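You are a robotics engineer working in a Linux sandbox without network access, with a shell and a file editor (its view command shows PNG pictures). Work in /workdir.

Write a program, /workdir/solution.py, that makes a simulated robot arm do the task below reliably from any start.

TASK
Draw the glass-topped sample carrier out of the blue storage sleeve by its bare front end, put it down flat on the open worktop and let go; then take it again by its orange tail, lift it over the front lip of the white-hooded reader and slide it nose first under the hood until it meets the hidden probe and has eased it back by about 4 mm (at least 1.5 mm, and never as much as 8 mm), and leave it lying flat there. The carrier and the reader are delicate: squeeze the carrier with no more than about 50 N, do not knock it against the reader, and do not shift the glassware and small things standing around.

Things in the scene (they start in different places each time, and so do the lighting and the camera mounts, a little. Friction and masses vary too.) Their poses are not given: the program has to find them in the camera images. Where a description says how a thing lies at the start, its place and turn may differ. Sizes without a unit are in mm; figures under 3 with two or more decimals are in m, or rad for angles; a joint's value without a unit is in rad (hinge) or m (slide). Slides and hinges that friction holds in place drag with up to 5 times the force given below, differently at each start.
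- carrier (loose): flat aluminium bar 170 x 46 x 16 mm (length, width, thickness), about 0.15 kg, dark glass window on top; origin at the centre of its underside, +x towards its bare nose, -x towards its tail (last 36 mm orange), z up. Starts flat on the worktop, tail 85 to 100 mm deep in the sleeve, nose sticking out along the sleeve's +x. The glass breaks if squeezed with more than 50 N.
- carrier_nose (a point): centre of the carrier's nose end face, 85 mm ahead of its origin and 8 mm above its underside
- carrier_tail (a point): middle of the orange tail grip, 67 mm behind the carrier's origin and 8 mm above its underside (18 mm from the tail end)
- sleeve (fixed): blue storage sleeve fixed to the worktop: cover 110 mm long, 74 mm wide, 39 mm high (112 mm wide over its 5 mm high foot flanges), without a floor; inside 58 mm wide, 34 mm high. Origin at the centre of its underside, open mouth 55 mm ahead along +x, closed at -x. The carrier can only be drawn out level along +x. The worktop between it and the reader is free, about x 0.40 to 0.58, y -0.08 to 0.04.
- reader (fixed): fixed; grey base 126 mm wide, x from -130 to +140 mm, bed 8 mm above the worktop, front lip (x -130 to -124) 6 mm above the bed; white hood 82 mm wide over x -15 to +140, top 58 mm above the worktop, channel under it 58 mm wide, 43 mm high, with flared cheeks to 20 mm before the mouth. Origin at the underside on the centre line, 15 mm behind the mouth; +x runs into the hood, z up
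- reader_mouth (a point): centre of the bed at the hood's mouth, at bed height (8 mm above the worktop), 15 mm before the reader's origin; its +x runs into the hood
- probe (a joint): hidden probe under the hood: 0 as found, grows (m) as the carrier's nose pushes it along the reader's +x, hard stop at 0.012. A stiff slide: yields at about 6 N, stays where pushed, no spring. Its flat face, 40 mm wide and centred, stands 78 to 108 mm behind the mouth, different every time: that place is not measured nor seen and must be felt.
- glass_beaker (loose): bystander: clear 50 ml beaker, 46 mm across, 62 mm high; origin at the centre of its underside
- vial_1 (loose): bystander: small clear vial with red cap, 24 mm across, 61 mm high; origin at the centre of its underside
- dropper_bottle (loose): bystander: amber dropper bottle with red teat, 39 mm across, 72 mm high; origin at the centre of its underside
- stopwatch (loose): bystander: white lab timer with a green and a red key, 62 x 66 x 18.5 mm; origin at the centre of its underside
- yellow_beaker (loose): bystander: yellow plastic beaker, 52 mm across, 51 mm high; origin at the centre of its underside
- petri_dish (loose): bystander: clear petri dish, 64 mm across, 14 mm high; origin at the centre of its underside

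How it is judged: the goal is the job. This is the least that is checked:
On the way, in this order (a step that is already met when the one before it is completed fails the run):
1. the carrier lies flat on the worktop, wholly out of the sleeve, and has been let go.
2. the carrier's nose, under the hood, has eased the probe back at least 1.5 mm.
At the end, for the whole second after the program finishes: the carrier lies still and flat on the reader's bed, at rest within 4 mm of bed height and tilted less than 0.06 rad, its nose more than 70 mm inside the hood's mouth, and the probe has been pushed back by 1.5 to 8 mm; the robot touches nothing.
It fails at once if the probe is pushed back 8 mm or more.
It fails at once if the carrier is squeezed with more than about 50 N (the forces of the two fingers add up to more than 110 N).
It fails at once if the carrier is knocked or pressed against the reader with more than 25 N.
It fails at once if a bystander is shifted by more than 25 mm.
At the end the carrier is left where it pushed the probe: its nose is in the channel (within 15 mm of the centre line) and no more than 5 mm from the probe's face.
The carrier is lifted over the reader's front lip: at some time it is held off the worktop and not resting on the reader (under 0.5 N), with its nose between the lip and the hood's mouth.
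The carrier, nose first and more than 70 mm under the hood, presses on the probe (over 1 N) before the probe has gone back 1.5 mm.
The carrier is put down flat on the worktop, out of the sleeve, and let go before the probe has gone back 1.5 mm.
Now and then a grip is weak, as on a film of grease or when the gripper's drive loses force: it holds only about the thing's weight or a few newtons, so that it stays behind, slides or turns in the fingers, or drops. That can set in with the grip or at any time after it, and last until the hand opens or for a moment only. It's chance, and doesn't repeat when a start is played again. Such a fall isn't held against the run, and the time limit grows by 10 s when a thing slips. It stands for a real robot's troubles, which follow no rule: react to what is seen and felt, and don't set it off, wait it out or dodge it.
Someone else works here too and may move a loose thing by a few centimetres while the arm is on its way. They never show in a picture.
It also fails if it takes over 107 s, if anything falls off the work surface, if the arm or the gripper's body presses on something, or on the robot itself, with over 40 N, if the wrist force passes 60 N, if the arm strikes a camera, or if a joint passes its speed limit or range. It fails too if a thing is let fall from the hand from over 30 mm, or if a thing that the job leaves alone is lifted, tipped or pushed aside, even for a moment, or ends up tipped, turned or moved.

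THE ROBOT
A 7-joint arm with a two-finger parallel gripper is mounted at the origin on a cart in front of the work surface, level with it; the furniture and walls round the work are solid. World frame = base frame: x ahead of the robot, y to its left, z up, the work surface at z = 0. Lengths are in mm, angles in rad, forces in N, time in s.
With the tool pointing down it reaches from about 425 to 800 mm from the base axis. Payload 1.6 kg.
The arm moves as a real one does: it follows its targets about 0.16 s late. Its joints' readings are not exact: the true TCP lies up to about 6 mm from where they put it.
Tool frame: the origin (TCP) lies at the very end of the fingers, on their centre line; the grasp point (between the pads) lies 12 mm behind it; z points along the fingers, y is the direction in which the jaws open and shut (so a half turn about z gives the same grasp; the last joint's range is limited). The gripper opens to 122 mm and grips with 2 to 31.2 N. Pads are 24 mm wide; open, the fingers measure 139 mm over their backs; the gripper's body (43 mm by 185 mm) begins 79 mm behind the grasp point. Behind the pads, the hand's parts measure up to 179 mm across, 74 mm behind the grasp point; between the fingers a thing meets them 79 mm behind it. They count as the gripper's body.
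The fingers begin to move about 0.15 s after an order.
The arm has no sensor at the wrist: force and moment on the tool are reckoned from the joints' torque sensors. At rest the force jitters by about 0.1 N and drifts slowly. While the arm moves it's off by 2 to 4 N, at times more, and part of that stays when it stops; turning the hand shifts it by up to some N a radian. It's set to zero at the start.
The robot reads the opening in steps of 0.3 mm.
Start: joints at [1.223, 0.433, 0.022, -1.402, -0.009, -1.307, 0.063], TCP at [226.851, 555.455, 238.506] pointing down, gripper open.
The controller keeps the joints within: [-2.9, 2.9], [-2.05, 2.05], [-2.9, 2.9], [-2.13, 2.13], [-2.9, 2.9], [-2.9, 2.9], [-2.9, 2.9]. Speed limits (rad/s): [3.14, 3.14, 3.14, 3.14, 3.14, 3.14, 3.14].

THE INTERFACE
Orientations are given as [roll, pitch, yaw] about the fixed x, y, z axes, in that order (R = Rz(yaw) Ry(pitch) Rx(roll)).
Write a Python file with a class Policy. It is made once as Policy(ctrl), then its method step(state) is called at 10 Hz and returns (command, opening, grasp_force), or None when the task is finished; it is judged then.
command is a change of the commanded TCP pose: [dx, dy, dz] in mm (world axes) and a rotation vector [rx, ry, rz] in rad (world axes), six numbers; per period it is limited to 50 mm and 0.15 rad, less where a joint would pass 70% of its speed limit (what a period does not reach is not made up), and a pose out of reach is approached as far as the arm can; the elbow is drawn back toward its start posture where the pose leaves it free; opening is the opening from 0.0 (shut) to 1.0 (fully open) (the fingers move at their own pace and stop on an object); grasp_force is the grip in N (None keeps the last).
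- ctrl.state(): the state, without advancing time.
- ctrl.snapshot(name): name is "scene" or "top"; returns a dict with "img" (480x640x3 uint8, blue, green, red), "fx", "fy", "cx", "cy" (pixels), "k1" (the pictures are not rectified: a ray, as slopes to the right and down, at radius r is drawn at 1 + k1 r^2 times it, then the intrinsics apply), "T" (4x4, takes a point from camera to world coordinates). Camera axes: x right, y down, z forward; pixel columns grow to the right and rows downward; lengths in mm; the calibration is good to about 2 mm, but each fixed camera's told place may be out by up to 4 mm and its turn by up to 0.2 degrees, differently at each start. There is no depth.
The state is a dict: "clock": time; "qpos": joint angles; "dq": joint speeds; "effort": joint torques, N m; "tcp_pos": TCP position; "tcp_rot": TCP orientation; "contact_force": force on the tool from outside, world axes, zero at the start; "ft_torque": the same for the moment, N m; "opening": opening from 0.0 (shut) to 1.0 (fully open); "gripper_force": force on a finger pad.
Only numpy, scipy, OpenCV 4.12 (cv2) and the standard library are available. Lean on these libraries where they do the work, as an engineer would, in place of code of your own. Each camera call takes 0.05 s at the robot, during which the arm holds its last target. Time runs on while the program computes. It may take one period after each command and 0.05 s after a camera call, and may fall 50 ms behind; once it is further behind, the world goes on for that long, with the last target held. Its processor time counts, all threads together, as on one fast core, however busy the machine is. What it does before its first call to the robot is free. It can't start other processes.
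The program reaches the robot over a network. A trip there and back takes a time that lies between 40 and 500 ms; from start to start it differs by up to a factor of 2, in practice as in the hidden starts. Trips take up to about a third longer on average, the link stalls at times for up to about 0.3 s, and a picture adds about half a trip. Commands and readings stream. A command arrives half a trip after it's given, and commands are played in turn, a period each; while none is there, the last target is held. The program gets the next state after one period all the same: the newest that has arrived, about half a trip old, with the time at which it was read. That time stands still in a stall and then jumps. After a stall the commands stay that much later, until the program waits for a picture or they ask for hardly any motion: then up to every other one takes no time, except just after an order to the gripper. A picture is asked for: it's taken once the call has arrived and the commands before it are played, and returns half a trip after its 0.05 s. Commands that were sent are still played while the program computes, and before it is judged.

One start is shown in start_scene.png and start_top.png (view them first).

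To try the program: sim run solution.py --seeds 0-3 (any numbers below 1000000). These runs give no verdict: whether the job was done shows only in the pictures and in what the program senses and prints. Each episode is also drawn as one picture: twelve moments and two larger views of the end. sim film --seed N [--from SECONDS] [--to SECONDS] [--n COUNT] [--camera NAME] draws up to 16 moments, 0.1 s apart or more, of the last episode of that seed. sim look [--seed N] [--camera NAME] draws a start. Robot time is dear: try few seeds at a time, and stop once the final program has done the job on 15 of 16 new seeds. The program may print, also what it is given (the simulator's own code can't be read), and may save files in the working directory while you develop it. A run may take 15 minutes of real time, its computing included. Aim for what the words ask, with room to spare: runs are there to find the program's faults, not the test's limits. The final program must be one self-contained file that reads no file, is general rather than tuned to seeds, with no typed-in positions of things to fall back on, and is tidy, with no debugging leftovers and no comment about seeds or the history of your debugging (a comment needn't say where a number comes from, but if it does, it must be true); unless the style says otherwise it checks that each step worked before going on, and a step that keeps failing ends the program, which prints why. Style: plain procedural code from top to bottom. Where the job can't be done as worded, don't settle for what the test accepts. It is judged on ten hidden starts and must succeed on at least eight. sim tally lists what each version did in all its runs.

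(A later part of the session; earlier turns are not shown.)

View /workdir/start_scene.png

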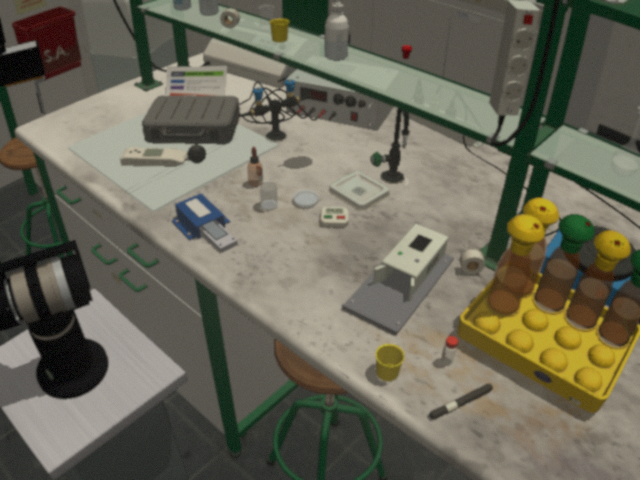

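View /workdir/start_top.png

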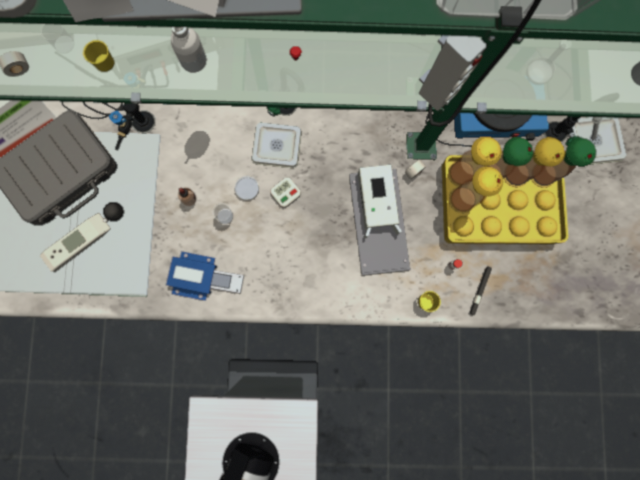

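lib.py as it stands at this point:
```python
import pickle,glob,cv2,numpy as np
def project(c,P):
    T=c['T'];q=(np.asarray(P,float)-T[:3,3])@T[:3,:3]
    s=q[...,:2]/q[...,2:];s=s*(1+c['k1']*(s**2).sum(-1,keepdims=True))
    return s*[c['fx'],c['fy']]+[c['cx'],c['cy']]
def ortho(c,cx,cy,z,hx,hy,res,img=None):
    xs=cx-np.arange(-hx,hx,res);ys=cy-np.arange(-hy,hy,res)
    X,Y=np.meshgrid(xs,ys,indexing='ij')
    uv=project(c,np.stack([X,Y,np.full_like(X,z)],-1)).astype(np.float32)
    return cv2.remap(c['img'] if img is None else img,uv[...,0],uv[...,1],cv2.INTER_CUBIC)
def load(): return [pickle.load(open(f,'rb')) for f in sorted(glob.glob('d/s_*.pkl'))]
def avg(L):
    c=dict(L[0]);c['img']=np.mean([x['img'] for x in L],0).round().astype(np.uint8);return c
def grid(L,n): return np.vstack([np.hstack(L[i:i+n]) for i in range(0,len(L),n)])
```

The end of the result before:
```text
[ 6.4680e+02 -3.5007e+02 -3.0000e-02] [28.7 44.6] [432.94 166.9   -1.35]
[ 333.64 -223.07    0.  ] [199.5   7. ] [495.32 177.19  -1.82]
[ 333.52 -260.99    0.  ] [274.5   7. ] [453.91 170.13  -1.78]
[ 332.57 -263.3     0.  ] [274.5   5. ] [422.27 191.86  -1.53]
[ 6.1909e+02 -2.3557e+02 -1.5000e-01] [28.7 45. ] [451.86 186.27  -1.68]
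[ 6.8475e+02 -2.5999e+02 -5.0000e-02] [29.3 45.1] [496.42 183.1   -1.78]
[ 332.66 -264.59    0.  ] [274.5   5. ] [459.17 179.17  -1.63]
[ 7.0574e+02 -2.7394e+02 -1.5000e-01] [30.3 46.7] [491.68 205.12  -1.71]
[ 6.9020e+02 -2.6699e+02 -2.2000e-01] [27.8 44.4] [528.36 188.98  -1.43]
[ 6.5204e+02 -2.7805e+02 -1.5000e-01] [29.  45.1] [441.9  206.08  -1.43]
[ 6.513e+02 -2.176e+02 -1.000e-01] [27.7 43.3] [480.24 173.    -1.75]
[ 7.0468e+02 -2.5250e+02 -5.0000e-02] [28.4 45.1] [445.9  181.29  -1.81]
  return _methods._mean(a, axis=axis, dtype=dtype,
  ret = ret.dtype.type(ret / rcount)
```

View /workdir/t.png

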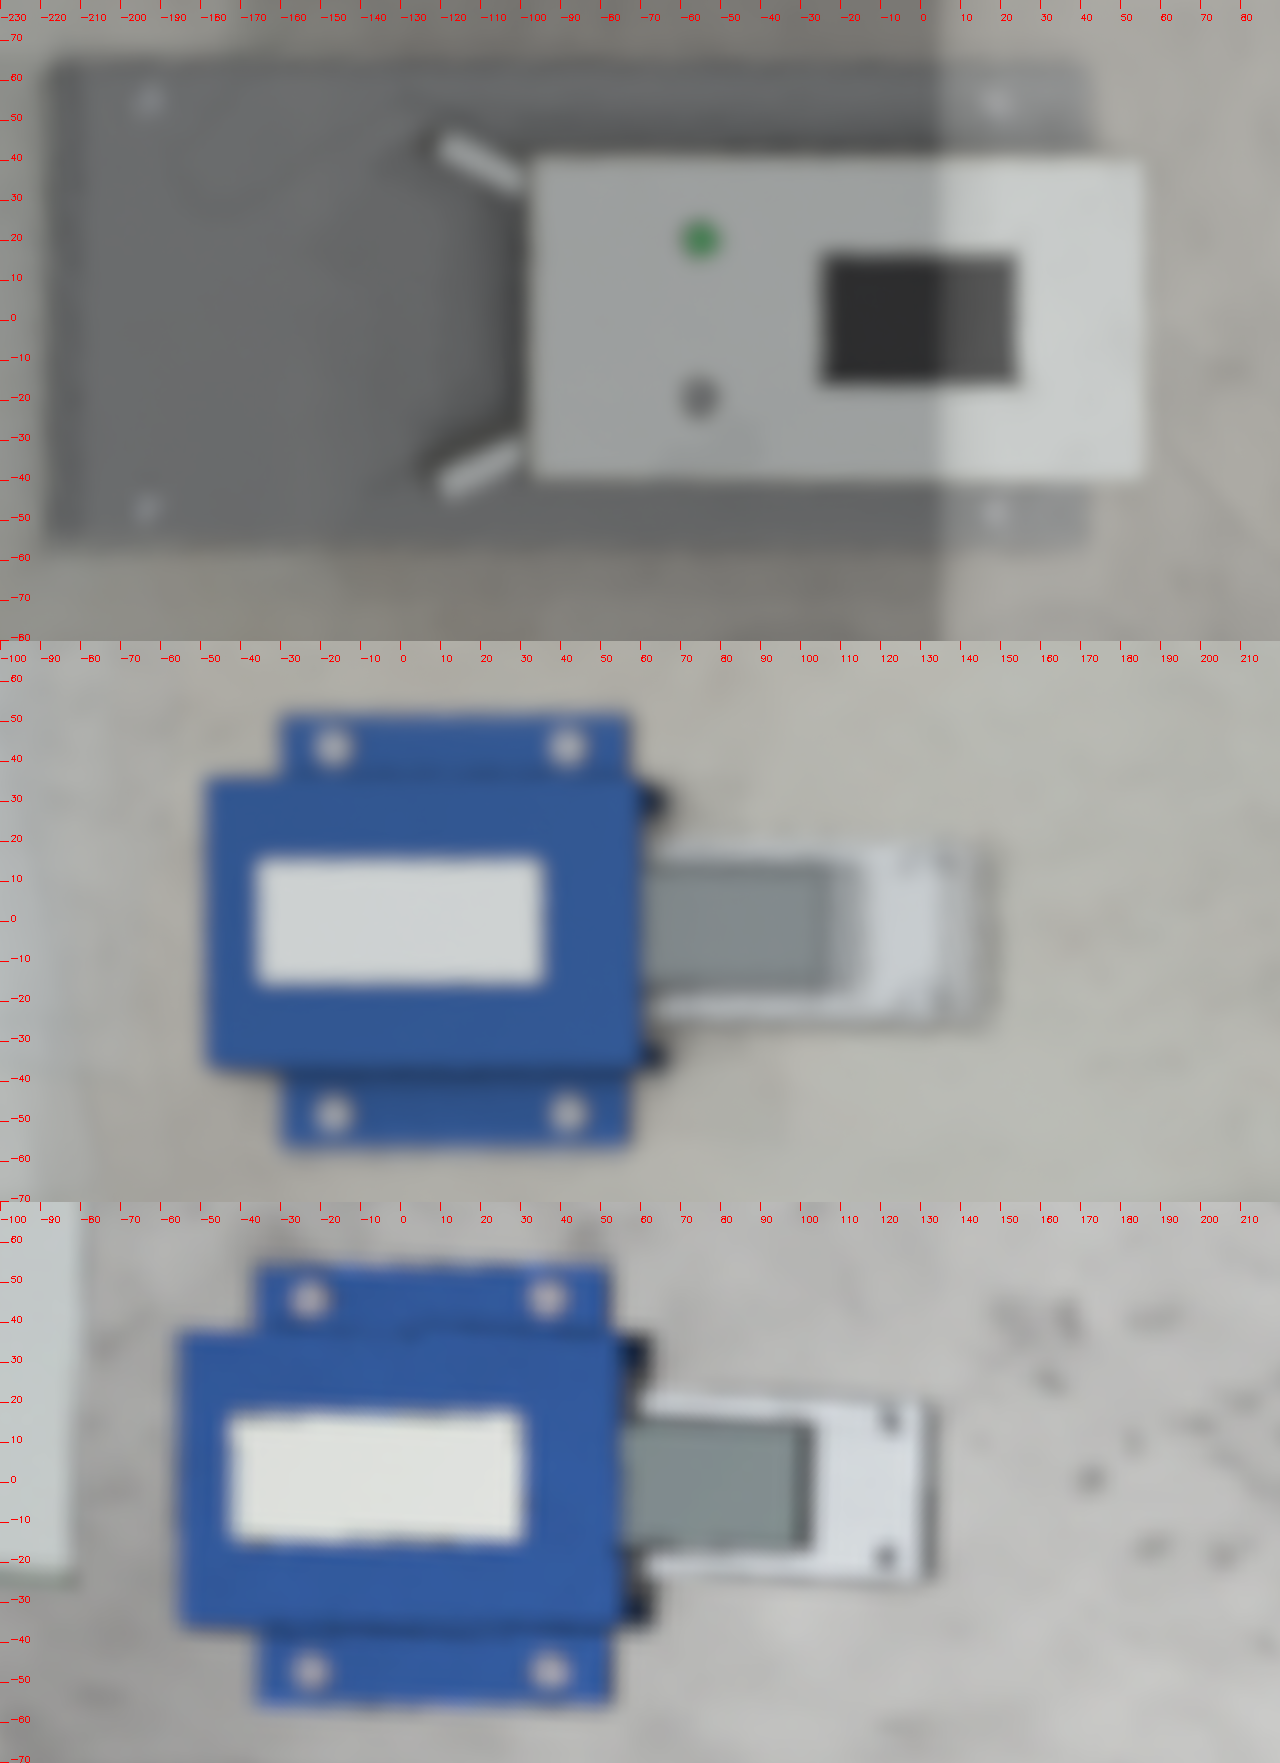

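```bash
cd /workdir; cat > exp1.py <<'E'
import pickle,numpy as np
from scipy.spatial.transform import Rotation as Ro
class Policy:
    def __init__(s,ctrl):
        s.c=ctrl; s.g=s.run(); s.log=[]; s.im=[]; s.tag=''
    def step(s,st):
        s.st=st
        r=next(s.g,None)
        s.log.append(dict(st,cmd=s.p.copy(),tag=s.tag))
        if r is None: pickle.dump((s.log,s.im),open('/workdir/exp1.pkl','wb'))
        return r
    def mv(s,p,yaw,v,op,smooth=True):
        p=np.array(p,float);d=p-s.p;dr=(Ro.from_euler('xyz',[np.pi,0,yaw])*s.R.inv()).as_rotvec()
        if s.tag=='go' and dr[2]>0: dr=dr*(1-2*np.pi/np.linalg.norm(dr))
        n=int(max(np.linalg.norm(d)/v,np.linalg.norm(dr)/.8)*10)+1
        t=np.linspace(0,1,n+1); 
        if smooth:t=t*t*(3-2*t)
        for k in np.diff(t):
            s.p=s.p+d*k;s.R=Ro.from_rotvec(dr*k)*s.R
            yield np.r_[d*k,dr*k],op,20
    def wait(s,n,op):
        for _ in range(n): yield np.zeros(6),op,20
    def snap(s): s.im.append((s.c.snapshot('top'),s.c.snapshot('scene'),s.c.state()))
    def run(s):
        s.p=np.array(s.st['tcp_pos']);s.R=Ro.from_euler('xyz',s.st['tcp_rot'])
        s.tag='go'
        yield from s.mv([470,-20,160],-1.57,200,.7); yield from s.wait(10,.7); s.snap()
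        s.tag='down'
        yield from s.mv([470,-20,35],-1.57,100,.7); yield from s.wait(10,.7); s.snap()
        s.tag='in'
        yield from s.mv([350,-20,35],-1.57,50,.7,False); yield from s.wait(10,.7)
        s.tag='out'
        yield from s.mv([470,-20,35],-1.57,50,.7,False); yield from s.wait(10,.7)
        s.p=np.array(s.st['tcp_pos'])
        s.tag='turn'
        yield from s.mv([470,-60,15],0,100,.4); yield from s.wait(10,.4); s.snap()
        s.tag='slow'
        yield from s.mv([485,-60,15],0,3,.4,False); yield from s.wait(10,.4)
        yield from s.mv([491,-60,15],0,3,.4,False); yield from s.wait(10,.4)
        s.tag='touch'
        f0=s.st['contact_force'][2]
        while s.st['contact_force'][2]-f0<12 and s.p[2]>-12:
            s.p=s.p+[0,0,-.3]; yield np.r_[0,0,-.3,0,0,0],.4,20
        yield from s.wait(10,.4); s.snap()
        s.tag='up'
        yield from s.mv(s.p+[0,0,8],0,4,.4,False); yield from s.wait(10,.4)
E
sim run exp1.py --seeds 3; cat > v.py <<'E'
from lib import *
np.set_printoptions(precision=2,suppress=True,linewidth=200)
L,I=pickle.load(open('exp1.pkl','rb'))
for i,l in enumerate(L):
    if i%3==0 or (l['tag']=='touch' and l['cmd'][2]<5): print(l['tag'],'%.2f'%l['clock'],l['cmd'],l['tcp_pos'],l['tcp_rot'],l['contact_force'],l['ft_torque'],l['qpos'][[1,3,5,6]],'%.2f'%l['opening'])
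cv2.imwrite('t.png',grid([x['img'] for i in I for x in i[:2]],2))
E
python3 v.py
```

View /workdir/t.png

```text
seed 3: ran (40.09 s)
  peaks (forces smoothed over 0.04 s; joint_speed as a share of its limit): {'wrist_N': 17.3, 'joint_speed': 0.31}
seed 3 drawn, picture: /workdir/pics/film_13_3.png
1 run
go 0.00 [225.73 555.85 237.88] [225.14 557.24 238.07] [-3.14 -0.    1.18] [0. 0. 0.] [-0. -0. -0.] [ 0.43 -1.4  -1.3   0.06] 1.00
go 0.23 [234.01 536.35 235.24] [225.23 557.24 238.49] [-3.14 -0.    1.18] [-0.42  0.24  0.  ] [0.02 0.02 0.03] [ 0.43 -1.4  -1.3   0.06] 1.00
go 0.53 [250.61 497.21 229.95] [227.88 546.43 238.18] [-3.14 -0.    1.13] [-0.8  -1.03 -0.19] [-0.07  0.06 -0.02] [ 0.42 -1.43 -1.29  0.1 ] 0.71
go 0.83 [273.69 442.8  222.59] [245.81 510.04 233.11] [-3.14 -0.    0.96] [-0.3  -0.81 -2.37] [-0.14  0.09 -0.03] [ 0.38 -1.5  -1.26  0.2 ] 0.70
go 1.13 [301.39 377.49 213.76] [267.53 460.22 226.85] [-3.14 -0.    0.73] [ 1.52 -0.85 -2.55] [-0.1  -0.   -0.07] [ 0.33 -1.59 -1.22  0.35] 0.70
go 1.43 [331.87 305.64 204.04] [293.5  400.03 219.08] [-3.14 -0.    0.44] [ 1.22 -1.34 -1.9 ] [-0.11  0.02 -0.06] [ 0.28 -1.69 -1.18  0.51] 0.70
go 1.73 [363.27 231.6  194.03] [323.15 330.99 210.1 ] [-3.14 -0.    0.11] [-1.11 -2.95 -0.85] [-0.17  0.14 -0.12] [ 0.24 -1.77 -1.14  0.69] 0.70
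go 2.03 [393.75 159.75 184.31] [354.98 256.54 200.07] [-3.14  0.   -0.25] [ 0.38 -2.74 -3.26] [-0.11  0.09 -0.09] [ 0.22 -1.84 -1.1   0.86] 0.70
go 2.33 [421.46  94.44 175.48] [385.89 183.59 192.84] [-3.13  0.   -0.59] [-1.62 -2.8  -1.67] [-0.14  0.18 -0.14] [ 0.22 -1.87 -1.07  1.01] 0.70
go 2.62 [444.53  40.03 168.12] [411.75 116.96 182.68] [-3.14  0.01 -0.91] [-1.89 -2.5  -1.73] [-0.11  0.18 -0.13] [ 0.25 -1.87 -1.06  1.12] 0.70
go 2.92 [461.14   0.9  162.83] [434.26  58.05 173.75] [ 3.14  0.01 -1.19] [-1.05 -4.26 -2.25] [-0.18  0.08 -0.07] [ 0.3  -1.85 -1.05  1.22] 0.70
go 3.23 [469.41 -18.61 160.19] [454.86   9.34 167.82] [-3.14  0.01 -1.42] [-1.26 -4.43 -1.68] [-0.21  0.07 -0.05] [ 0.34 -1.81 -1.04  1.31] 0.70
go 3.53 [470. -20. 160.] [467.33 -17.85 163.38] [ 3.14  0.01 -1.54] [-1.9  -4.46 -1.66] [-0.22  0.11 -0.06] [ 0.37 -1.79 -1.04  1.38] 0.70
go 3.83 [470. -20. 160.] [471.65 -21.49 159.68] [ 3.13  0.   -1.57] [-3.22 -3.3  -2.41] [-0.11  0.18 -0.1 ] [ 0.37 -1.79 -1.04  1.41] 0.70
go 4.12 [470. -20. 160.] [473.98 -21.47 160.05] [ 3.14  0.   -1.57] [-3.26 -3.18 -1.94] [-0.11  0.19 -0.1 ] [ 0.36 -1.79 -1.04  1.43] 0.70
down 4.43 [470.   -20.   157.89] [472.16 -21.76 160.54] [ 3.14  0.   -1.57] [-3.58 -3.23 -1.82] [-0.14  0.2  -0.12] [ 0.35 -1.8  -1.03  1.44] 0.70
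down 5.28 [470.   -20.   131.78] [471.84 -21.75 159.78] [ 3.14  0.   -1.57] [-3.8  -2.67 -1.76] [-0.1   0.22 -0.14] [ 0.34 -1.8  -1.03  1.46] 0.70
down 5.58 [470.  -20.   90.3] [472.26 -21.94 145.7 ] [-3.14  0.   -1.57] [-1.61 -2.78 -1.12] [-0.11  0.09 -0.05] [ 0.34 -1.83 -0.99  1.46] 0.70
down 5.88 [470.  -20.   51.9] [472.13 -21.9  105.34] [ 3.14  0.   -1.57] [-1.16 -3.3  -2.82] [-0.12  0.04 -0.01] [ 0.39 -1.88 -0.89  1.45] 0.70
down 6.18 [470. -20.  35.] [472.08 -21.86  64.7 ] [ 3.14  0.   -1.57] [-1.11 -1.8  -1.  ] [-0.06  0.07 -0.04] [ 0.45 -1.92 -0.8   1.44] 0.70
down 6.47 [470. -20.  35.] [471.67 -21.82  39.41] [ 3.14  0.   -1.57] [-1.45 -2.82 -0.52] [-0.16  0.09 -0.03] [ 0.49 -1.94 -0.74  1.42] 0.70
down 6.78 [470. -20.  35.] [471.88 -21.59  35.71] [ 3.14  0.   -1.57] [-1.49 -2.16  0.55] [-0.17  0.11 -0.04] [ 0.49 -1.95 -0.73  1.42] 0.70
down 7.08 [470. -20.  35.] [471.66 -21.68  35.22] [ 3.14  0.   -1.57] [-1.83 -2.35  0.52] [-0.17  0.12 -0.05] [ 0.49 -1.95 -0.73  1.43] 0.70
in 7.97 [460.4 -20.   35. ] [471.38 -21.88  34.57] [ 3.13  0.   -1.57] [-1.72 -2.55  0.28] [-0.17  0.11 -0.05] [ 0.49 -1.95 -0.73  1.43] 0.70
in 8.27 [446. -20.  35.] [465.83 -22.35  34.08] [ 3.13  0.   -1.57] [-1.16 -3.12 -0.88] [-0.16  0.06 -0.02] [ 0.48 -1.96 -0.72  1.43] 0.70
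in 8.56 [431.6 -20.   35. ] [452.68 -21.26  35.11] [ 3.14  0.   -1.57] [-1.67 -3.17 -2.51] [-0.1   0.08 -0.05] [ 0.46 -2.   -0.71  1.43] 0.70
in 8.87 [417.2 -20.   35. ] [437.94 -21.81  35.57] [ 3.14  0.   -1.57] [-1.99 -2.14 -2.73] [-0.02  0.09 -0.06] [ 0.44 -2.03 -0.69  1.43] 0.70
in 9.17 [402.8 -20.   35. ] [423.49 -21.76  35.56] [ 3.14  0.   -1.57] [-2.01 -2.39 -2.1 ] [-0.06  0.11 -0.07] [ 0.42 -2.07 -0.67  1.42] 0.70
in 9.47 [388.4 -20.   35. ] [409.09 -21.8   35.55] [ 3.14  0.   -1.57] [-2.96 -2.83 -2.25] [-0.09  0.16 -0.09] [ 0.41 -2.1  -0.66  1.41] 0.70
in 9.77 [374. -20.  35.] [395.6  -21.48  37.82] [-3.14  0.01 -1.57] [-1.86 -3.06 -1.09] [-0.14  0.12 -0.05] [ 0.41 -2.12 -0.66  1.34] 0.70
in 10.07 [359.6 -20.   35. ] [381.64 -20.99  38.12] [-3.14  0.01 -1.57] [-1.99 -2.33 -1.59] [-0.1   0.12 -0.06] [ 0.45 -2.12 -0.67  1.21] 0.70
in 10.37 [350. -20.  35.] [367.1  -20.54  37.34] [-3.14  0.01 -1.57] [-2.67 -3.81 -2.25] [-0.17  0.13 -0.06] [ 0.53 -2.13 -0.71  1.03] 0.70
in 10.66 [350. -20.  35.] [354.05 -19.76  36.29] [ 3.14  0.01 -1.57] [-2.63 -2.87 -2.45] [-0.09  0.15 -0.08] [ 0.66 -2.13 -0.8   0.82] 0.70
in 10.97 [350. -20.  35.] [353.34 -19.93  36.4 ] [ 3.14  0.   -1.56] [-2.55 -2.3  -1.16] [-0.07  0.16 -0.08] [ 0.68 -2.13 -0.82  0.78] 0.70
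in 11.27 [350. -20.  35.] [352.29 -20.97  35.62] [ 3.14  0.   -1.57] [-2.46 -2.81 -1.95] [-0.1   0.14 -0.08] [ 0.69 -2.13 -0.82  0.78] 0.70
out 11.57 [364.4 -20.   35. ] [352.1  -21.81  35.52] [ 3.14  0.   -1.57] [-2.65 -2.65 -2.26] [-0.08  0.14 -0.08] [ 0.69 -2.13 -0.82  0.78] 0.70
out 11.87 [378.8 -20.   35. ] [358.52 -23.58  35.71] [ 3.13  0.   -1.58] [-2.21 -2.88 -2.91] [-0.07  0.11 -0.07] [ 0.7  -2.11 -0.83  0.78] 0.70
out 12.16 [393.2 -20.   35. ] [374.96 -22.61  35.53] [ 3.14  0.   -1.57] [-1.72 -2.73 -3.29] [-0.03  0.08 -0.05] [ 0.71 -2.07 -0.85  0.79] 0.70
out 12.47 [407.6 -20.   35. ] [389.99 -21.92  35.43] [ 3.14  0.   -1.57] [-2.33 -3.6  -2.57] [-0.12  0.12 -0.05] [ 0.73 -2.04 -0.86  0.8 ] 0.70
out 12.77 [422. -20.  35.] [404.4  -21.8   35.44] [ 3.14  0.   -1.57] [-2.77 -3.51 -2.55] [-0.11  0.15 -0.08] [ 0.75 -2.   -0.88  0.81] 0.70
out 13.07 [436.4 -20.   35. ] [418.78 -21.75  35.41] [ 3.14  0.   -1.57] [-2.69 -2.48 -3.2 ] [-0.03  0.15 -0.08] [ 0.76 -1.97 -0.9   0.83] 0.70
out 13.36 [450.8 -20.   35. ] [432.74 -21.81  35.4 ] [ 3.14  0.   -1.57] [-2.43 -2.77 -3.61] [-0.02  0.12 -0.08] [ 0.77 -1.93 -0.9   0.85] 0.70
out 13.67 [465.2 -20.   35. ] [447.07 -21.97  34.55] [ 3.13  0.   -1.57] [-1.19 -2.17 -2.63] [-0.03  0.05 -0.03] [ 0.77 -1.9  -0.91  0.88] 0.70
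out 13.96 [470. -20.  35.] [460.55 -22.28  33.22] [ 3.13 -0.   -1.57] [-2.13 -2.47 -1.39] [-0.1   0.11 -0.06] [ 0.76 -1.87 -0.9   0.92] 0.70
out 14.27 [470. -20.  35.] [471.   -22.03  35.06] [ 3.14  0.   -1.57] [-2.66 -1.8  -2.24] [-0.03  0.15 -0.09] [ 0.74 -1.85 -0.88  0.97] 0.70
out 14.57 [470. -20.  35.] [474.05 -21.52  36.46] [ 3.14  0.   -1.57] [-2.68 -2.11 -2.35] [-0.04  0.15 -0.09] [ 0.71 -1.85 -0.86  1.02] 0.70
turn 14.87 [472.15 -22.06  35.53] [472.17 -21.79  35.68] [ 3.14  0.   -1.57] [-3.18 -2.11 -2.64] [-0.02  0.18 -0.12] [ 0.68 -1.86 -0.84  1.05] 0.70
turn 15.17 [471.94 -25.76  33.53] [471.78 -21.9   35.43] [ 3.14  0.   -1.57] [-3.11 -2.06 -2.53] [-0.02  0.18 -0.12] [ 0.66 -1.87 -0.82  1.08] 0.70
turn 15.47 [471.56 -32.55  29.85] [471.48 -24.03  34.04] [ 3.14  0.   -1.47] [-1.81 -3.27 -3.  ] [-0.08  0.09 -0.07] [ 0.63 -1.88 -0.8   1.03] 0.41
turn 15.77 [471.08 -40.89  25.34] [471.09 -30.09  30.93] [ 3.14  0.   -1.23] [ 1.36 -2.92 -2.06] [-0.1  -0.09  0.04] [ 0.6  -1.9  -0.77  0.85] 0.40
turn 16.07 [470.61 -49.23  20.83] [470.66 -38.14  26.74] [ 3.14  0.   -0.91] [-0.69 -4.25 -3.06] [-0.16  0.07 -0.11] [ 0.56 -1.92 -0.74  0.59] 0.40
turn 16.36 [470.23 -56.03  17.15] [470.21 -46.53  22.39] [ 3.14  0.   -0.57] [-0.62 -3.86 -1.37] [-0.19  0.07 -0.12] [ 0.54 -1.94 -0.71  0.31] 0.40
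turn 16.67 [470.02 -59.72  15.15] [469.79 -54.25  18.3 ] [ 3.14  0.   -0.25] [-2.14 -2.95 -2.33] [-0.13  0.23 -0.15] [ 0.52 -1.96 -0.69  0.04] 0.40
turn 16.97 [470. -60.  15.] [469.55 -59.24  15.73] [ 3.14  0.   -0.06] [-1.77 -1.32 -1.77] [-0.06  0.19 -0.07] [ 0.51 -1.97 -0.67 -0.13] 0.40
turn 17.27 [470. -60.  15.] [469.47 -60.76  14.9 ] [ 3.14  0.   -0.  ] [ 0.03 -1.23 -1.4 ] [-0.06  0.05 -0.06] [ 0.51 -1.98 -0.67 -0.17] 0.40
turn 17.56 [470. -60.  15.] [469.53 -60.41  14.83] [3.14 0.   0.  ] [-0.34 -0.94 -1.16] [-0.03  0.07 -0.04] [ 0.51 -1.98 -0.67 -0.18] 0.40
slow 17.87 [470.3 -60.   15. ] [469.51 -60.35  14.79] [3.14 0.   0.  ] [-0.26 -0.87 -1.1 ] [-0.03  0.07 -0.03] [ 0.51 -1.98 -0.67 -0.18] 0.40
slow 18.69 [471.2 -60.   15. ] [469.49 -60.3   14.79] [3.14 0.   0.  ] [-0.1  -0.96 -1.06] [-0.04  0.04 -0.04] [ 0.51 -1.98 -0.67 -0.18] 0.40
slow 18.99 [472.1 -60.   15. ] [469.54 -60.14  14.74] [3.14 0.   0.  ] [ 0.03 -1.13 -1.23] [-0.06  0.05 -0.04] [ 0.51 -1.98 -0.67 -0.18] 0.40
slow 19.29 [473. -60.  15.] [469.97 -59.73  15.19] [3.14 0.   0.  ] [-0.23 -1.62 -0.69] [-0.09  0.04 -0.07] [ 0.51 -1.97 -0.67 -0.18] 0.40
slow 19.60 [473.9 -60.   15. ] [472.55 -59.51  16.17] [ 3.14 -0.    0.  ] [-0.43 -2.25 -0.95] [-0.13  0.07 -0.09] [ 0.51 -1.97 -0.67 -0.17] 0.40
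slow 19.89 [474.8 -60.   15. ] [473.45 -59.26  15.53] [3.14 0.   0.  ] [ 0.34 -1.84 -0.47] [-0.1  -0.01 -0.07] [ 0.51 -1.97 -0.67 -0.17] 0.40
slow 20.20 [475.7 -60.   15. ] [474.09 -59.61  14.8 ] [3.14 0.   0.  ] [-0.14 -1.72 -0.3 ] [-0.11  0.02 -0.08] [ 0.52 -1.96 -0.67 -0.17] 0.40
slow 20.50 [476.6 -60.   15. ] [474.92 -60.02  14.73] [3.14 0.   0.  ] [-0.52 -1.49 -0.82] [-0.08  0.06 -0.06] [ 0.52 -1.96 -0.68 -0.17] 0.40
slow 20.80 [477.5 -60.   15. ] [475.83 -60.03  14.75] [3.14 0.   0.  ] [-0.61 -1.63 -0.76] [-0.09  0.07 -0.08] [ 0.52 -1.96 -0.68 -0.17] 0.40
slow 21.09 [478.4 -60.   15. ] [476.71 -60.01  14.77] [3.14 0.   0.  ] [-0.5  -1.73 -0.91] [-0.09  0.06 -0.07] [ 0.52 -1.96 -0.68 -0.17] 0.40
slow 21.39 [479.3 -60.   15. ] [477.59 -60.02  14.77] [3.14 0.   0.  ] [-0.33 -1.98 -0.56] [-0.11  0.05 -0.08] [ 0.52 -1.96 -0.68 -0.17] 0.40
slow 21.70 [480.2 -60.   15. ] [478.55 -60.02  14.77] [3.14 0.   0.  ] [-0.29 -2.04 -0.53] [-0.12  0.04 -0.09] [ 0.52 -1.95 -0.68 -0.17] 0.40
slow 22.00 [481.1 -60.   15. ] [479.44 -60.01  14.78] [3.14 0.   0.  ] [-0.14 -1.88 -0.45] [-0.11  0.03 -0.08] [ 0.52 -1.95 -0.68 -0.16] 0.40
slow 22.30 [482. -60.  15.] [480.33 -59.97  14.75] [3.14 0.   0.  ] [-0.   -1.82 -0.29] [-0.1   0.01 -0.07] [ 0.52 -1.95 -0.68 -0.16] 0.40
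slow 22.60 [482.9 -60.   15. ] [481.21 -60.01  14.75] [3.14 0.   0.  ] [-0.29 -1.91 -0.17] [-0.11  0.03 -0.08] [ 0.52 -1.95 -0.68 -0.16] 0.40
slow 22.90 [483.8 -60.   15. ] [482.13 -60.    14.76] [3.14 0.   0.  ] [-0.13 -1.69 -0.21] [-0.1   0.01 -0.07] [ 0.52 -1.95 -0.68 -0.16] 0.40
slow 23.19 [484.7 -60.   15. ] [483.01 -60.02  14.77] [3.14 0.   0.  ] [ 0.3  -1.51 -0.31] [-0.09 -0.02 -0.05] [ 0.52 -1.94 -0.68 -0.16] 0.40
slow 23.50 [485. -60.  15.] [483.92 -60.02  14.76] [3.14 0.   0.  ] [ 0.67 -1.72 -0.58] [-0.09 -0.02 -0.06] [ 0.52 -1.94 -0.69 -0.16] 0.40
slow 23.80 [485. -60.  15.] [484.49 -60.01  14.74] [3.14 0.   0.  ] [ 0.53 -1.48 -0.53] [-0.09 -0.01 -0.05] [ 0.53 -1.94 -0.69 -0.15] 0.40
slow 24.09 [485. -60.  15.] [484.62 -60.02  14.61] [3.14 0.   0.  ] [ 0.51 -1.47 -0.42] [-0.09 -0.03 -0.06] [ 0.53 -1.94 -0.69 -0.15] 0.40
slow 24.39 [485.3 -60.   15. ] [484.72 -60.02  14.5 ] [3.14 0.   0.  ] [ 0.42 -1.24 -0.4 ] [-0.07 -0.01 -0.04] [ 0.53 -1.94 -0.69 -0.15] 0.40
slow 24.70 [486.2 -60.   15. ] [484.82 -60.02  14.38] [3.14 0.   0.  ] [ 0.44 -1.36 -0.36] [-0.08 -0.02 -0.05] [ 0.53 -1.94 -0.69 -0.15] 0.40
slow 25.00 [487.1 -60.   15. ] [484.94 -60.01  14.27] [3.14 0.   0.  ] [ 0.32 -1.25 -0.48] [-0.06  0.   -0.04] [ 0.53 -1.94 -0.69 -0.15] 0.40
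slow 25.30 [488. -60.  15.] [485.93 -59.95  14.67] [3.14 0.   0.  ] [ 0.33 -0.98 -0.67] [-0.04  0.01 -0.03] [ 0.53 -1.94 -0.69 -0.15] 0.40
slow 25.60 [488.9 -60.   15. ] [487.31 -59.98  15.16] [3.14 0.   0.  ] [ 0.22 -1.24 -1.1 ] [-0.07  0.03 -0.05] [ 0.53 -1.94 -0.69 -0.15] 0.40
slow 25.90 [489.8 -60.   15. ] [488.4  -60.    15.56] [3.14 0.   0.  ] [ 0.22 -1.48 -0.64] [-0.08  0.01 -0.06] [ 0.53 -1.93 -0.69 -0.14] 0.40
slow 26.20 [490.7 -60.   15. ] [489.09 -59.97  14.98] [3.14 0.   0.  ] [ 0.27 -1.14 -1.07] [-0.06  0.02 -0.05] [ 0.53 -1.93 -0.69 -0.14] 0.40
slow 26.50 [491. -60.  15.] [489.95 -59.99  14.77] [3.14 0.   0.  ] [ 0.2  -0.92 -1.15] [-0.04  0.04 -0.04] [ 0.53 -1.93 -0.69 -0.14] 0.40
slow 26.80 [491. -60.  15.] [490.51 -59.98  14.73] [3.14 0.   0.  ] [ 0.35 -1.17 -1.22] [-0.05  0.03 -0.05] [ 0.53 -1.93 -0.69 -0.14] 0.40
slow 27.10 [491. -60.  15.] [490.63 -60.01  14.63] [3.14 0.   0.  ] [ 0.4  -1.14 -1.16] [-0.07  0.02 -0.04] [ 0.53 -1.93 -0.69 -0.14] 0.40
touch 27.40 [491.  -60.   14.7] [490.75 -60.04  14.5 ] [3.14 0.   0.  ] [ 0.39 -1.33 -1.28] [-0.08  0.03 -0.05] [ 0.53 -1.93 -0.69 -0.14] 0.40
touch 27.70 [491.  -60.   13.8] [490.84 -60.01  14.37] [3.14 0.   0.  ] [ 0.28 -1.51 -1.46] [-0.07  0.04 -0.06] [ 0.53 -1.93 -0.69 -0.13] 0.40
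touch 28.00 [491.  -60.   12.9] [491.68 -60.07  14.25] [3.14 0.   0.  ] [ 0.09 -2.18 -1.34] [-0.12  0.06 -0.08] [ 0.53 -1.93 -0.69 -0.13] 0.40
touch 28.30 [491. -60.  12.] [491.37 -60.01  13.64] [3.14 0.   0.  ] [ 0.09 -2.43 -1.41] [-0.14  0.04 -0.1 ] [ 0.53 -1.93 -0.69 -0.13] 0.40
touch 28.60 [491.  -60.   11.1] [491.07 -59.99  13.05] [3.14 0.   0.  ] [ 0.45 -2.29 -1.46] [-0.13  0.04 -0.09] [ 0.53 -1.93 -0.68 -0.13] 0.40
touch 28.90 [491.  -60.   10.2] [490.61 -60.    11.35] [3.14 0.   0.  ] [ 0.71 -1.89 -1.66] [-0.1   0.03 -0.07] [ 0.53 -1.93 -0.68 -0.13] 0.40
touch 29.20 [491.  -60.    9.3] [490.56 -60.    10.26] [3.14 0.   0.  ] [ 0.55 -1.81 -1.64] [-0.1   0.03 -0.07] [ 0.53 -1.93 -0.68 -0.13] 0.40
touch 29.50 [491.  -60.    8.4] [490.54 -60.01   9.36] [3.14 0.   0.  ] [ 0.63 -1.77 -1.4 ] [-0.09  0.02 -0.07] [ 0.53 -1.94 -0.68 -0.13] 0.40
touch 29.80 [491.  -60.    7.5] [490.53 -59.97   8.46] [3.14 0.   0.  ] [ 0.76 -1.61 -1.02] [-0.09 -0.02 -0.06] [ 0.54 -1.94 -0.68 -0.13] 0.40
touch 30.10 [491.  -60.    6.6] [490.53 -60.02   7.55] [3.14 0.   0.  ] [ 0.96 -1.75 -0.64] [-0.1  -0.04 -0.07] [ 0.54 -1.94 -0.67 -0.13] 0.40
touch 30.40 [491.  -60.    5.7] [490.57 -59.98   6.68] [3.14 0.   0.  ] [ 1.03 -1.88 -0.77] [-0.11 -0.03 -0.07] [ 0.54 -1.94 -0.67 -0.13] 0.40
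touch 30.69 [491.  -60.    4.8] [490.54 -60.02   5.79] [3.14 0.   0.  ] [ 0.87 -1.93 -1.01] [-0.11 -0.01 -0.08] [ 0.54 -1.94 -0.67 -0.12] 0.40
touch 30.79 [491.  -60.    4.5] [490.54 -60.04   5.49] [3.14 0.   0.  ] [ 0.81 -1.68 -0.9 ] [-0.09 -0.02 -0.07] [ 0.54 -1.94 -0.67 -0.12] 0.40
touch 30.90 [491.  -60.    4.2] [490.54 -60.01   5.16] [3.14 0.   0.  ] [ 0.74 -1.8  -0.71] [-0.1  -0.01 -0.07] [ 0.54 -1.94 -0.67 -0.12] 0.40
touch 31.00 [491.  -60.    3.9] [490.54 -59.99   4.86] [3.14 0.   0.  ] [ 0.82 -1.72 -0.62] [-0.09 -0.03 -0.06] [ 0.54 -1.94 -0.67 -0.12] 0.40
touch 31.09 [491.  -60.    3.6] [490.54 -59.99   4.59] [3.14 0.   0.  ] [ 0.9  -1.67 -0.74] [-0.09 -0.03 -0.06] [ 0.54 -1.94 -0.67 -0.12] 0.40
touch 31.20 [491.  -60.    3.3] [490.52 -59.99   4.26] [3.14 0.   0.  ] [ 0.99 -1.77 -0.57] [-0.1  -0.03 -0.07] [ 0.54 -1.94 -0.67 -0.12] 0.40
touch 31.30 [491. -60.   3.] [490.53 -60.01   3.97] [3.14 0.   0.  ] [ 0.9  -1.85 -0.77] [-0.1  -0.02 -0.07] [ 0.54 -1.94 -0.67 -0.12] 0.40
touch 31.39 [491.  -60.    2.7] [490.55 -59.97   3.7 ] [3.14 0.   0.  ] [ 0.84 -1.8  -0.84] [-0.1  -0.03 -0.06] [ 0.54 -1.94 -0.66 -0.12] 0.40
touch 31.50 [491.  -60.    2.4] [490.55 -59.96   3.37] [3.14 0.   0.  ] [ 0.92 -1.72 -0.79] [-0.09 -0.03 -0.07] [ 0.54 -1.94 -0.66 -0.12] 0.40
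touch 31.60 [491.  -60.    2.1] [490.53 -60.01   3.06] [3.14 0.   0.  ] [ 0.78 -1.8  -0.71] [-0.1  -0.02 -0.07] [ 0.54 -1.94 -0.66 -0.12] 0.40
touch 31.70 [491.  -60.    1.8] [490.53 -60.     2.75] [3.14 0.   0.  ] [ 0.81 -1.84 -0.82] [-0.1  -0.02 -0.06] [ 0.54 -1.94 -0.66 -0.12] 0.40
touch 31.80 [491.  -60.    1.5] [490.52 -60.     2.47] [3.14 0.   0.  ] [ 0.8  -2.08 -0.74] [-0.11 -0.03 -0.08] [ 0.54 -1.94 -0.66 -0.12] 0.40
touch 31.90 [491.  -60.    1.2] [490.54 -60.     2.18] [3.14 0.   0.  ] [ 0.88 -1.98 -0.79] [-0.11 -0.02 -0.07] [ 0.54 -1.94 -0.66 -0.12] 0.40
touch 31.99 [491.  -60.    0.9] [490.52 -59.97   1.87] [3.14 0.   0.  ] [ 1.03 -1.88 -0.88] [-0.1  -0.02 -0.06] [ 0.55 -1.94 -0.66 -0.12] 0.40
touch 32.09 [491.  -60.    0.6] [490.55 -59.98   1.59] [3.14 0.   0.  ] [ 0.91 -1.79 -1.  ] [-0.1  -0.02 -0.06] [ 0.55 -1.94 -0.66 -0.12] 0.40
touch 32.20 [491.  -60.    0.3] [490.55 -60.02   1.27] [3.14 0.   0.  ] [ 0.96 -1.66 -1.13] [-0.09 -0.03 -0.06] [ 0.55 -1.94 -0.66 -0.12] 0.40
touch 32.30 [491. -60.  -0.] [490.56 -60.01   0.98] [3.14 0.   0.  ] [ 0.68 -1.76 -1.14] [-0.1   0.   -0.06] [ 0.55 -1.94 -0.66 -0.12] 0.40
touch 32.40 [491.  -60.   -0.3] [490.55 -60.01   0.67] [3.14 0.   0.  ] [ 0.51 -1.99 -1.16] [-0.11  0.02 -0.07] [ 0.55 -1.94 -0.66 -0.12] 0.40
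touch 32.49 [491.  -60.   -0.6] [490.51 -60.01   0.41] [3.14 0.   0.  ] [ 0.49 -2.08 -1.16] [-0.11  0.01 -0.08] [ 0.55 -1.94 -0.66 -0.12] 0.40
touch 32.60 [491.  -60.   -0.9] [490.56 -59.99   0.09] [3.14 0.   0.  ] [ 0.42 -2.27 -1.15] [-0.13  0.02 -0.09] [ 0.55 -1.94 -0.66 -0.12] 0.40
touch 32.70 [491.  -60.   -1.2] [490.52 -60.    -0.24] [3.14 0.   0.  ] [ 0.32 -2.2  -0.99] [-0.13  0.02 -0.1 ] [ 0.55 -1.94 -0.66 -0.12] 0.40
touch 32.80 [491.  -60.   -1.5] [490.53 -60.    -0.54] [3.14 0.   0.  ] [ 0.3  -2.29 -0.89] [-0.13  0.02 -0.09] [ 0.55 -1.94 -0.65 -0.12] 0.40
touch 32.90 [491.  -60.   -1.8] [490.51 -60.02  -0.84] [3.14 0.   0.  ] [ 0.62 -2.25 -0.91] [-0.12 -0.   -0.08] [ 0.55 -1.94 -0.65 -0.12] 0.40
touch 33.00 [491.  -60.   -2.1] [490.54 -60.01  -1.13] [3.14 0.   0.  ] [ 0.54 -2.06 -0.78] [-0.11 -0.01 -0.08] [ 0.55 -1.94 -0.65 -0.12] 0.40
touch 33.10 [491.  -60.   -2.4] [490.56 -59.99  -1.38] [3.14 0.   0.  ] [ 0.51 -1.75  0.21] [-0.06 -0.   -0.07] [ 0.55 -1.94 -0.65 -0.12] 0.40
touch 33.20 [491.  -60.   -2.7] [490.56 -60.02  -1.4 ] [3.14 0.   0.  ] [ 0.42 -1.76  0.78] [-0.05  0.   -0.06] [ 0.55 -1.94 -0.65 -0.12] 0.40
touch 33.30 [491. -60.  -3.] [490.52 -60.    -1.43] [3.14 0.   0.  ] [ 0.53 -1.57  2.02] [ 0.   -0.01 -0.05] [ 0.55 -1.94 -0.65 -0.12] 0.40
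touch 33.39 [491.  -60.   -3.3] [490.56 -59.99  -1.45] [3.14 0.   0.  ] [ 0.48 -1.68  3.32] [ 0.04 -0.01 -0.06] [ 0.55 -1.94 -0.65 -0.12] 0.40
touch 33.49 [491.  -60.   -3.6] [490.7  -60.01  -1.47] [3.14 0.   0.01] [-0.44 -1.48  5.31] [ 0.14  0.14 -0.06] [ 0.55 -1.94 -0.65 -0.12] 0.40
touch 33.59 [491.  -60.   -3.9] [490.67 -59.98  -1.49] [3.14 0.   0.01] [-0.5  -1.5   6.72] [ 0.19  0.19 -0.07] [ 0.55 -1.94 -0.65 -0.12] 0.40
touch 33.70 [491.  -60.   -4.2] [490.67 -60.    -1.5 ] [3.14 0.   0.01] [-0.88 -1.37  7.91] [ 0.24  0.24 -0.07] [ 0.55 -1.94 -0.65 -0.12] 0.40
touch 33.79 [491.  -60.   -4.5] [490.64 -60.01  -1.52] [3.14 0.   0.01] [-1.16 -1.48  8.85] [ 0.27  0.3  -0.06] [ 0.55 -1.94 -0.65 -0.12] 0.40
touch 33.90 [491.  -60.   -4.8] [490.69 -60.    -1.51] [3.14 0.   0.01] [-1.52 -1.28 10.22] [ 0.32  0.37 -0.07] [ 0.55 -1.94 -0.65 -0.13] 0.40
touch 34.00 [491.  -60.   -4.8] [490.69 -60.01  -1.54] [3.14 0.   0.01] [-1.82 -1.29 11.35] [ 0.35  0.41 -0.06] [ 0.55 -1.94 -0.65 -0.13] 0.40
touch 34.10 [491.  -60.   -4.8] [490.73 -60.03  -1.53] [3.14 0.   0.01] [-2.05 -1.17 12.42] [ 0.41  0.48 -0.07] [ 0.55 -1.94 -0.65 -0.13] 0.40
touch 34.20 [491.  -60.   -4.8] [490.71 -59.99  -1.56] [3.14 0.   0.01] [-2.31 -1.18 13.62] [ 0.44  0.53 -0.06] [ 0.55 -1.94 -0.65 -0.13] 0.40
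touch 34.29 [491.  -60.   -4.8] [490.73 -59.96  -1.58] [3.14 0.   0.01] [-2.47 -1.15 14.11] [ 0.46  0.57 -0.06] [ 0.55 -1.94 -0.65 -0.13] 0.40
touch 34.39 [491.  -60.   -4.8] [490.71 -59.99  -1.58] [3.14 0.   0.01] [-2.58 -1.14 14.5 ] [ 0.47  0.58 -0.06] [ 0.55 -1.94 -0.65 -0.13] 0.40
touch 34.49 [491.  -60.   -4.8] [490.73 -59.97  -1.58] [3.14 0.   0.01] [-2.6  -1.1  14.58] [ 0.48  0.59 -0.06] [ 0.55 -1.94 -0.65 -0.13] 0.40
touch 34.60 [491.  -60.   -4.8] [490.73 -59.98  -1.55] [3.14 0.   0.01] [-2.56 -1.07 14.72] [ 0.48  0.59 -0.05] [ 0.55 -1.94 -0.65 -0.13] 0.40
touch 34.69 [491.  -60.   -4.8] [490.71 -59.98  -1.57] [3.14 0.   0.01] [-2.61 -1.12 14.88] [ 0.48  0.6  -0.05] [ 0.55 -1.94 -0.65 -0.13] 0.40
touch 34.79 [491.  -60.   -4.8] [490.73 -59.98  -1.56] [3.14 0.   0.01] [-2.63 -1.03 15.01] [ 0.5   0.6  -0.06] [ 0.55 -1.94 -0.65 -0.13] 0.40
touch 34.90 [491.  -60.   -4.8] [490.73 -59.97  -1.57] [3.14 0.   0.01] [-2.66 -1.08 15.18] [ 0.5   0.6  -0.05] [ 0.55 -1.94 -0.65 -0.13] 0.40
up 35.74 [491.   -60.    -3.66] [490.72 -59.99  -1.57] [3.14 0.   0.01] [-2.7  -1.09 15.65] [ 0.51  0.64 -0.05] [ 0.55 -1.94 -0.65 -0.12] 0.40
up 36.04 [491.   -60.    -2.51] [490.75 -59.99  -1.56] [3.14 0.   0.01] [-2.78 -1.13 15.62] [ 0.5   0.63 -0.05] [ 0.55 -1.94 -0.65 -0.12] 0.40
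up 36.34 [491.   -60.    -1.37] [490.7  -59.99  -1.56] [3.14 0.   0.01] [-2.07 -1.25 14.73] [ 0.45  0.47 -0.06] [ 0.55 -1.94 -0.65 -0.12] 0.40
up 36.64 [491.   -60.    -0.23] [490.66 -59.98  -1.54] [3.14 0.   0.01] [-1.07 -1.35 13.97] [ 0.4   0.28 -0.07] [ 0.55 -1.94 -0.65 -0.12] 0.40
up 36.94 [491.   -60.     0.91] [490.59 -59.97  -1.53] [3.14 0.01 0.  ] [-0.06 -1.56 13.03] [ 0.34  0.09 -0.07] [ 0.55 -1.94 -0.66 -0.12] 0.40
up 37.24 [491.   -60.     2.06] [490.5  -59.98  -1.49] [3.14 0.01 0.  ] [ 0.76 -1.53  9.97] [ 0.22 -0.06 -0.06] [ 0.55 -1.94 -0.66 -0.11] 0.40
up 37.53 [491.  -60.    3.2] [490.51 -59.98  -1.48] [3.13 0.   0.  ] [ 0.87 -1.63  7.42] [ 0.14 -0.04 -0.05] [ 0.55 -1.94 -0.65 -0.11] 0.40
up 37.84 [491.  -60.    3.2] [490.46 -59.94  -1.4 ] [ 3.13  0.   -0.  ] [ 1.07 -1.92  4.56] [ 0.03 -0.09 -0.06] [ 0.55 -1.94 -0.65 -0.11] 0.40
up 38.14 [491.  -60.    3.2] [490.41 -59.97  -1.41] [ 3.13  0.01 -0.  ] [ 1.17 -1.72  3.96] [ 0.03 -0.12 -0.06] [ 0.55 -1.94 -0.66 -0.11] 0.40
up 38.43 [491.  -60.    3.2] [490.42 -59.95  -1.4 ] [ 3.13  0.01 -0.  ] [ 1.11 -1.81  3.94] [ 0.02 -0.11 -0.07] [ 0.55 -1.94 -0.66 -0.11] 0.40
```

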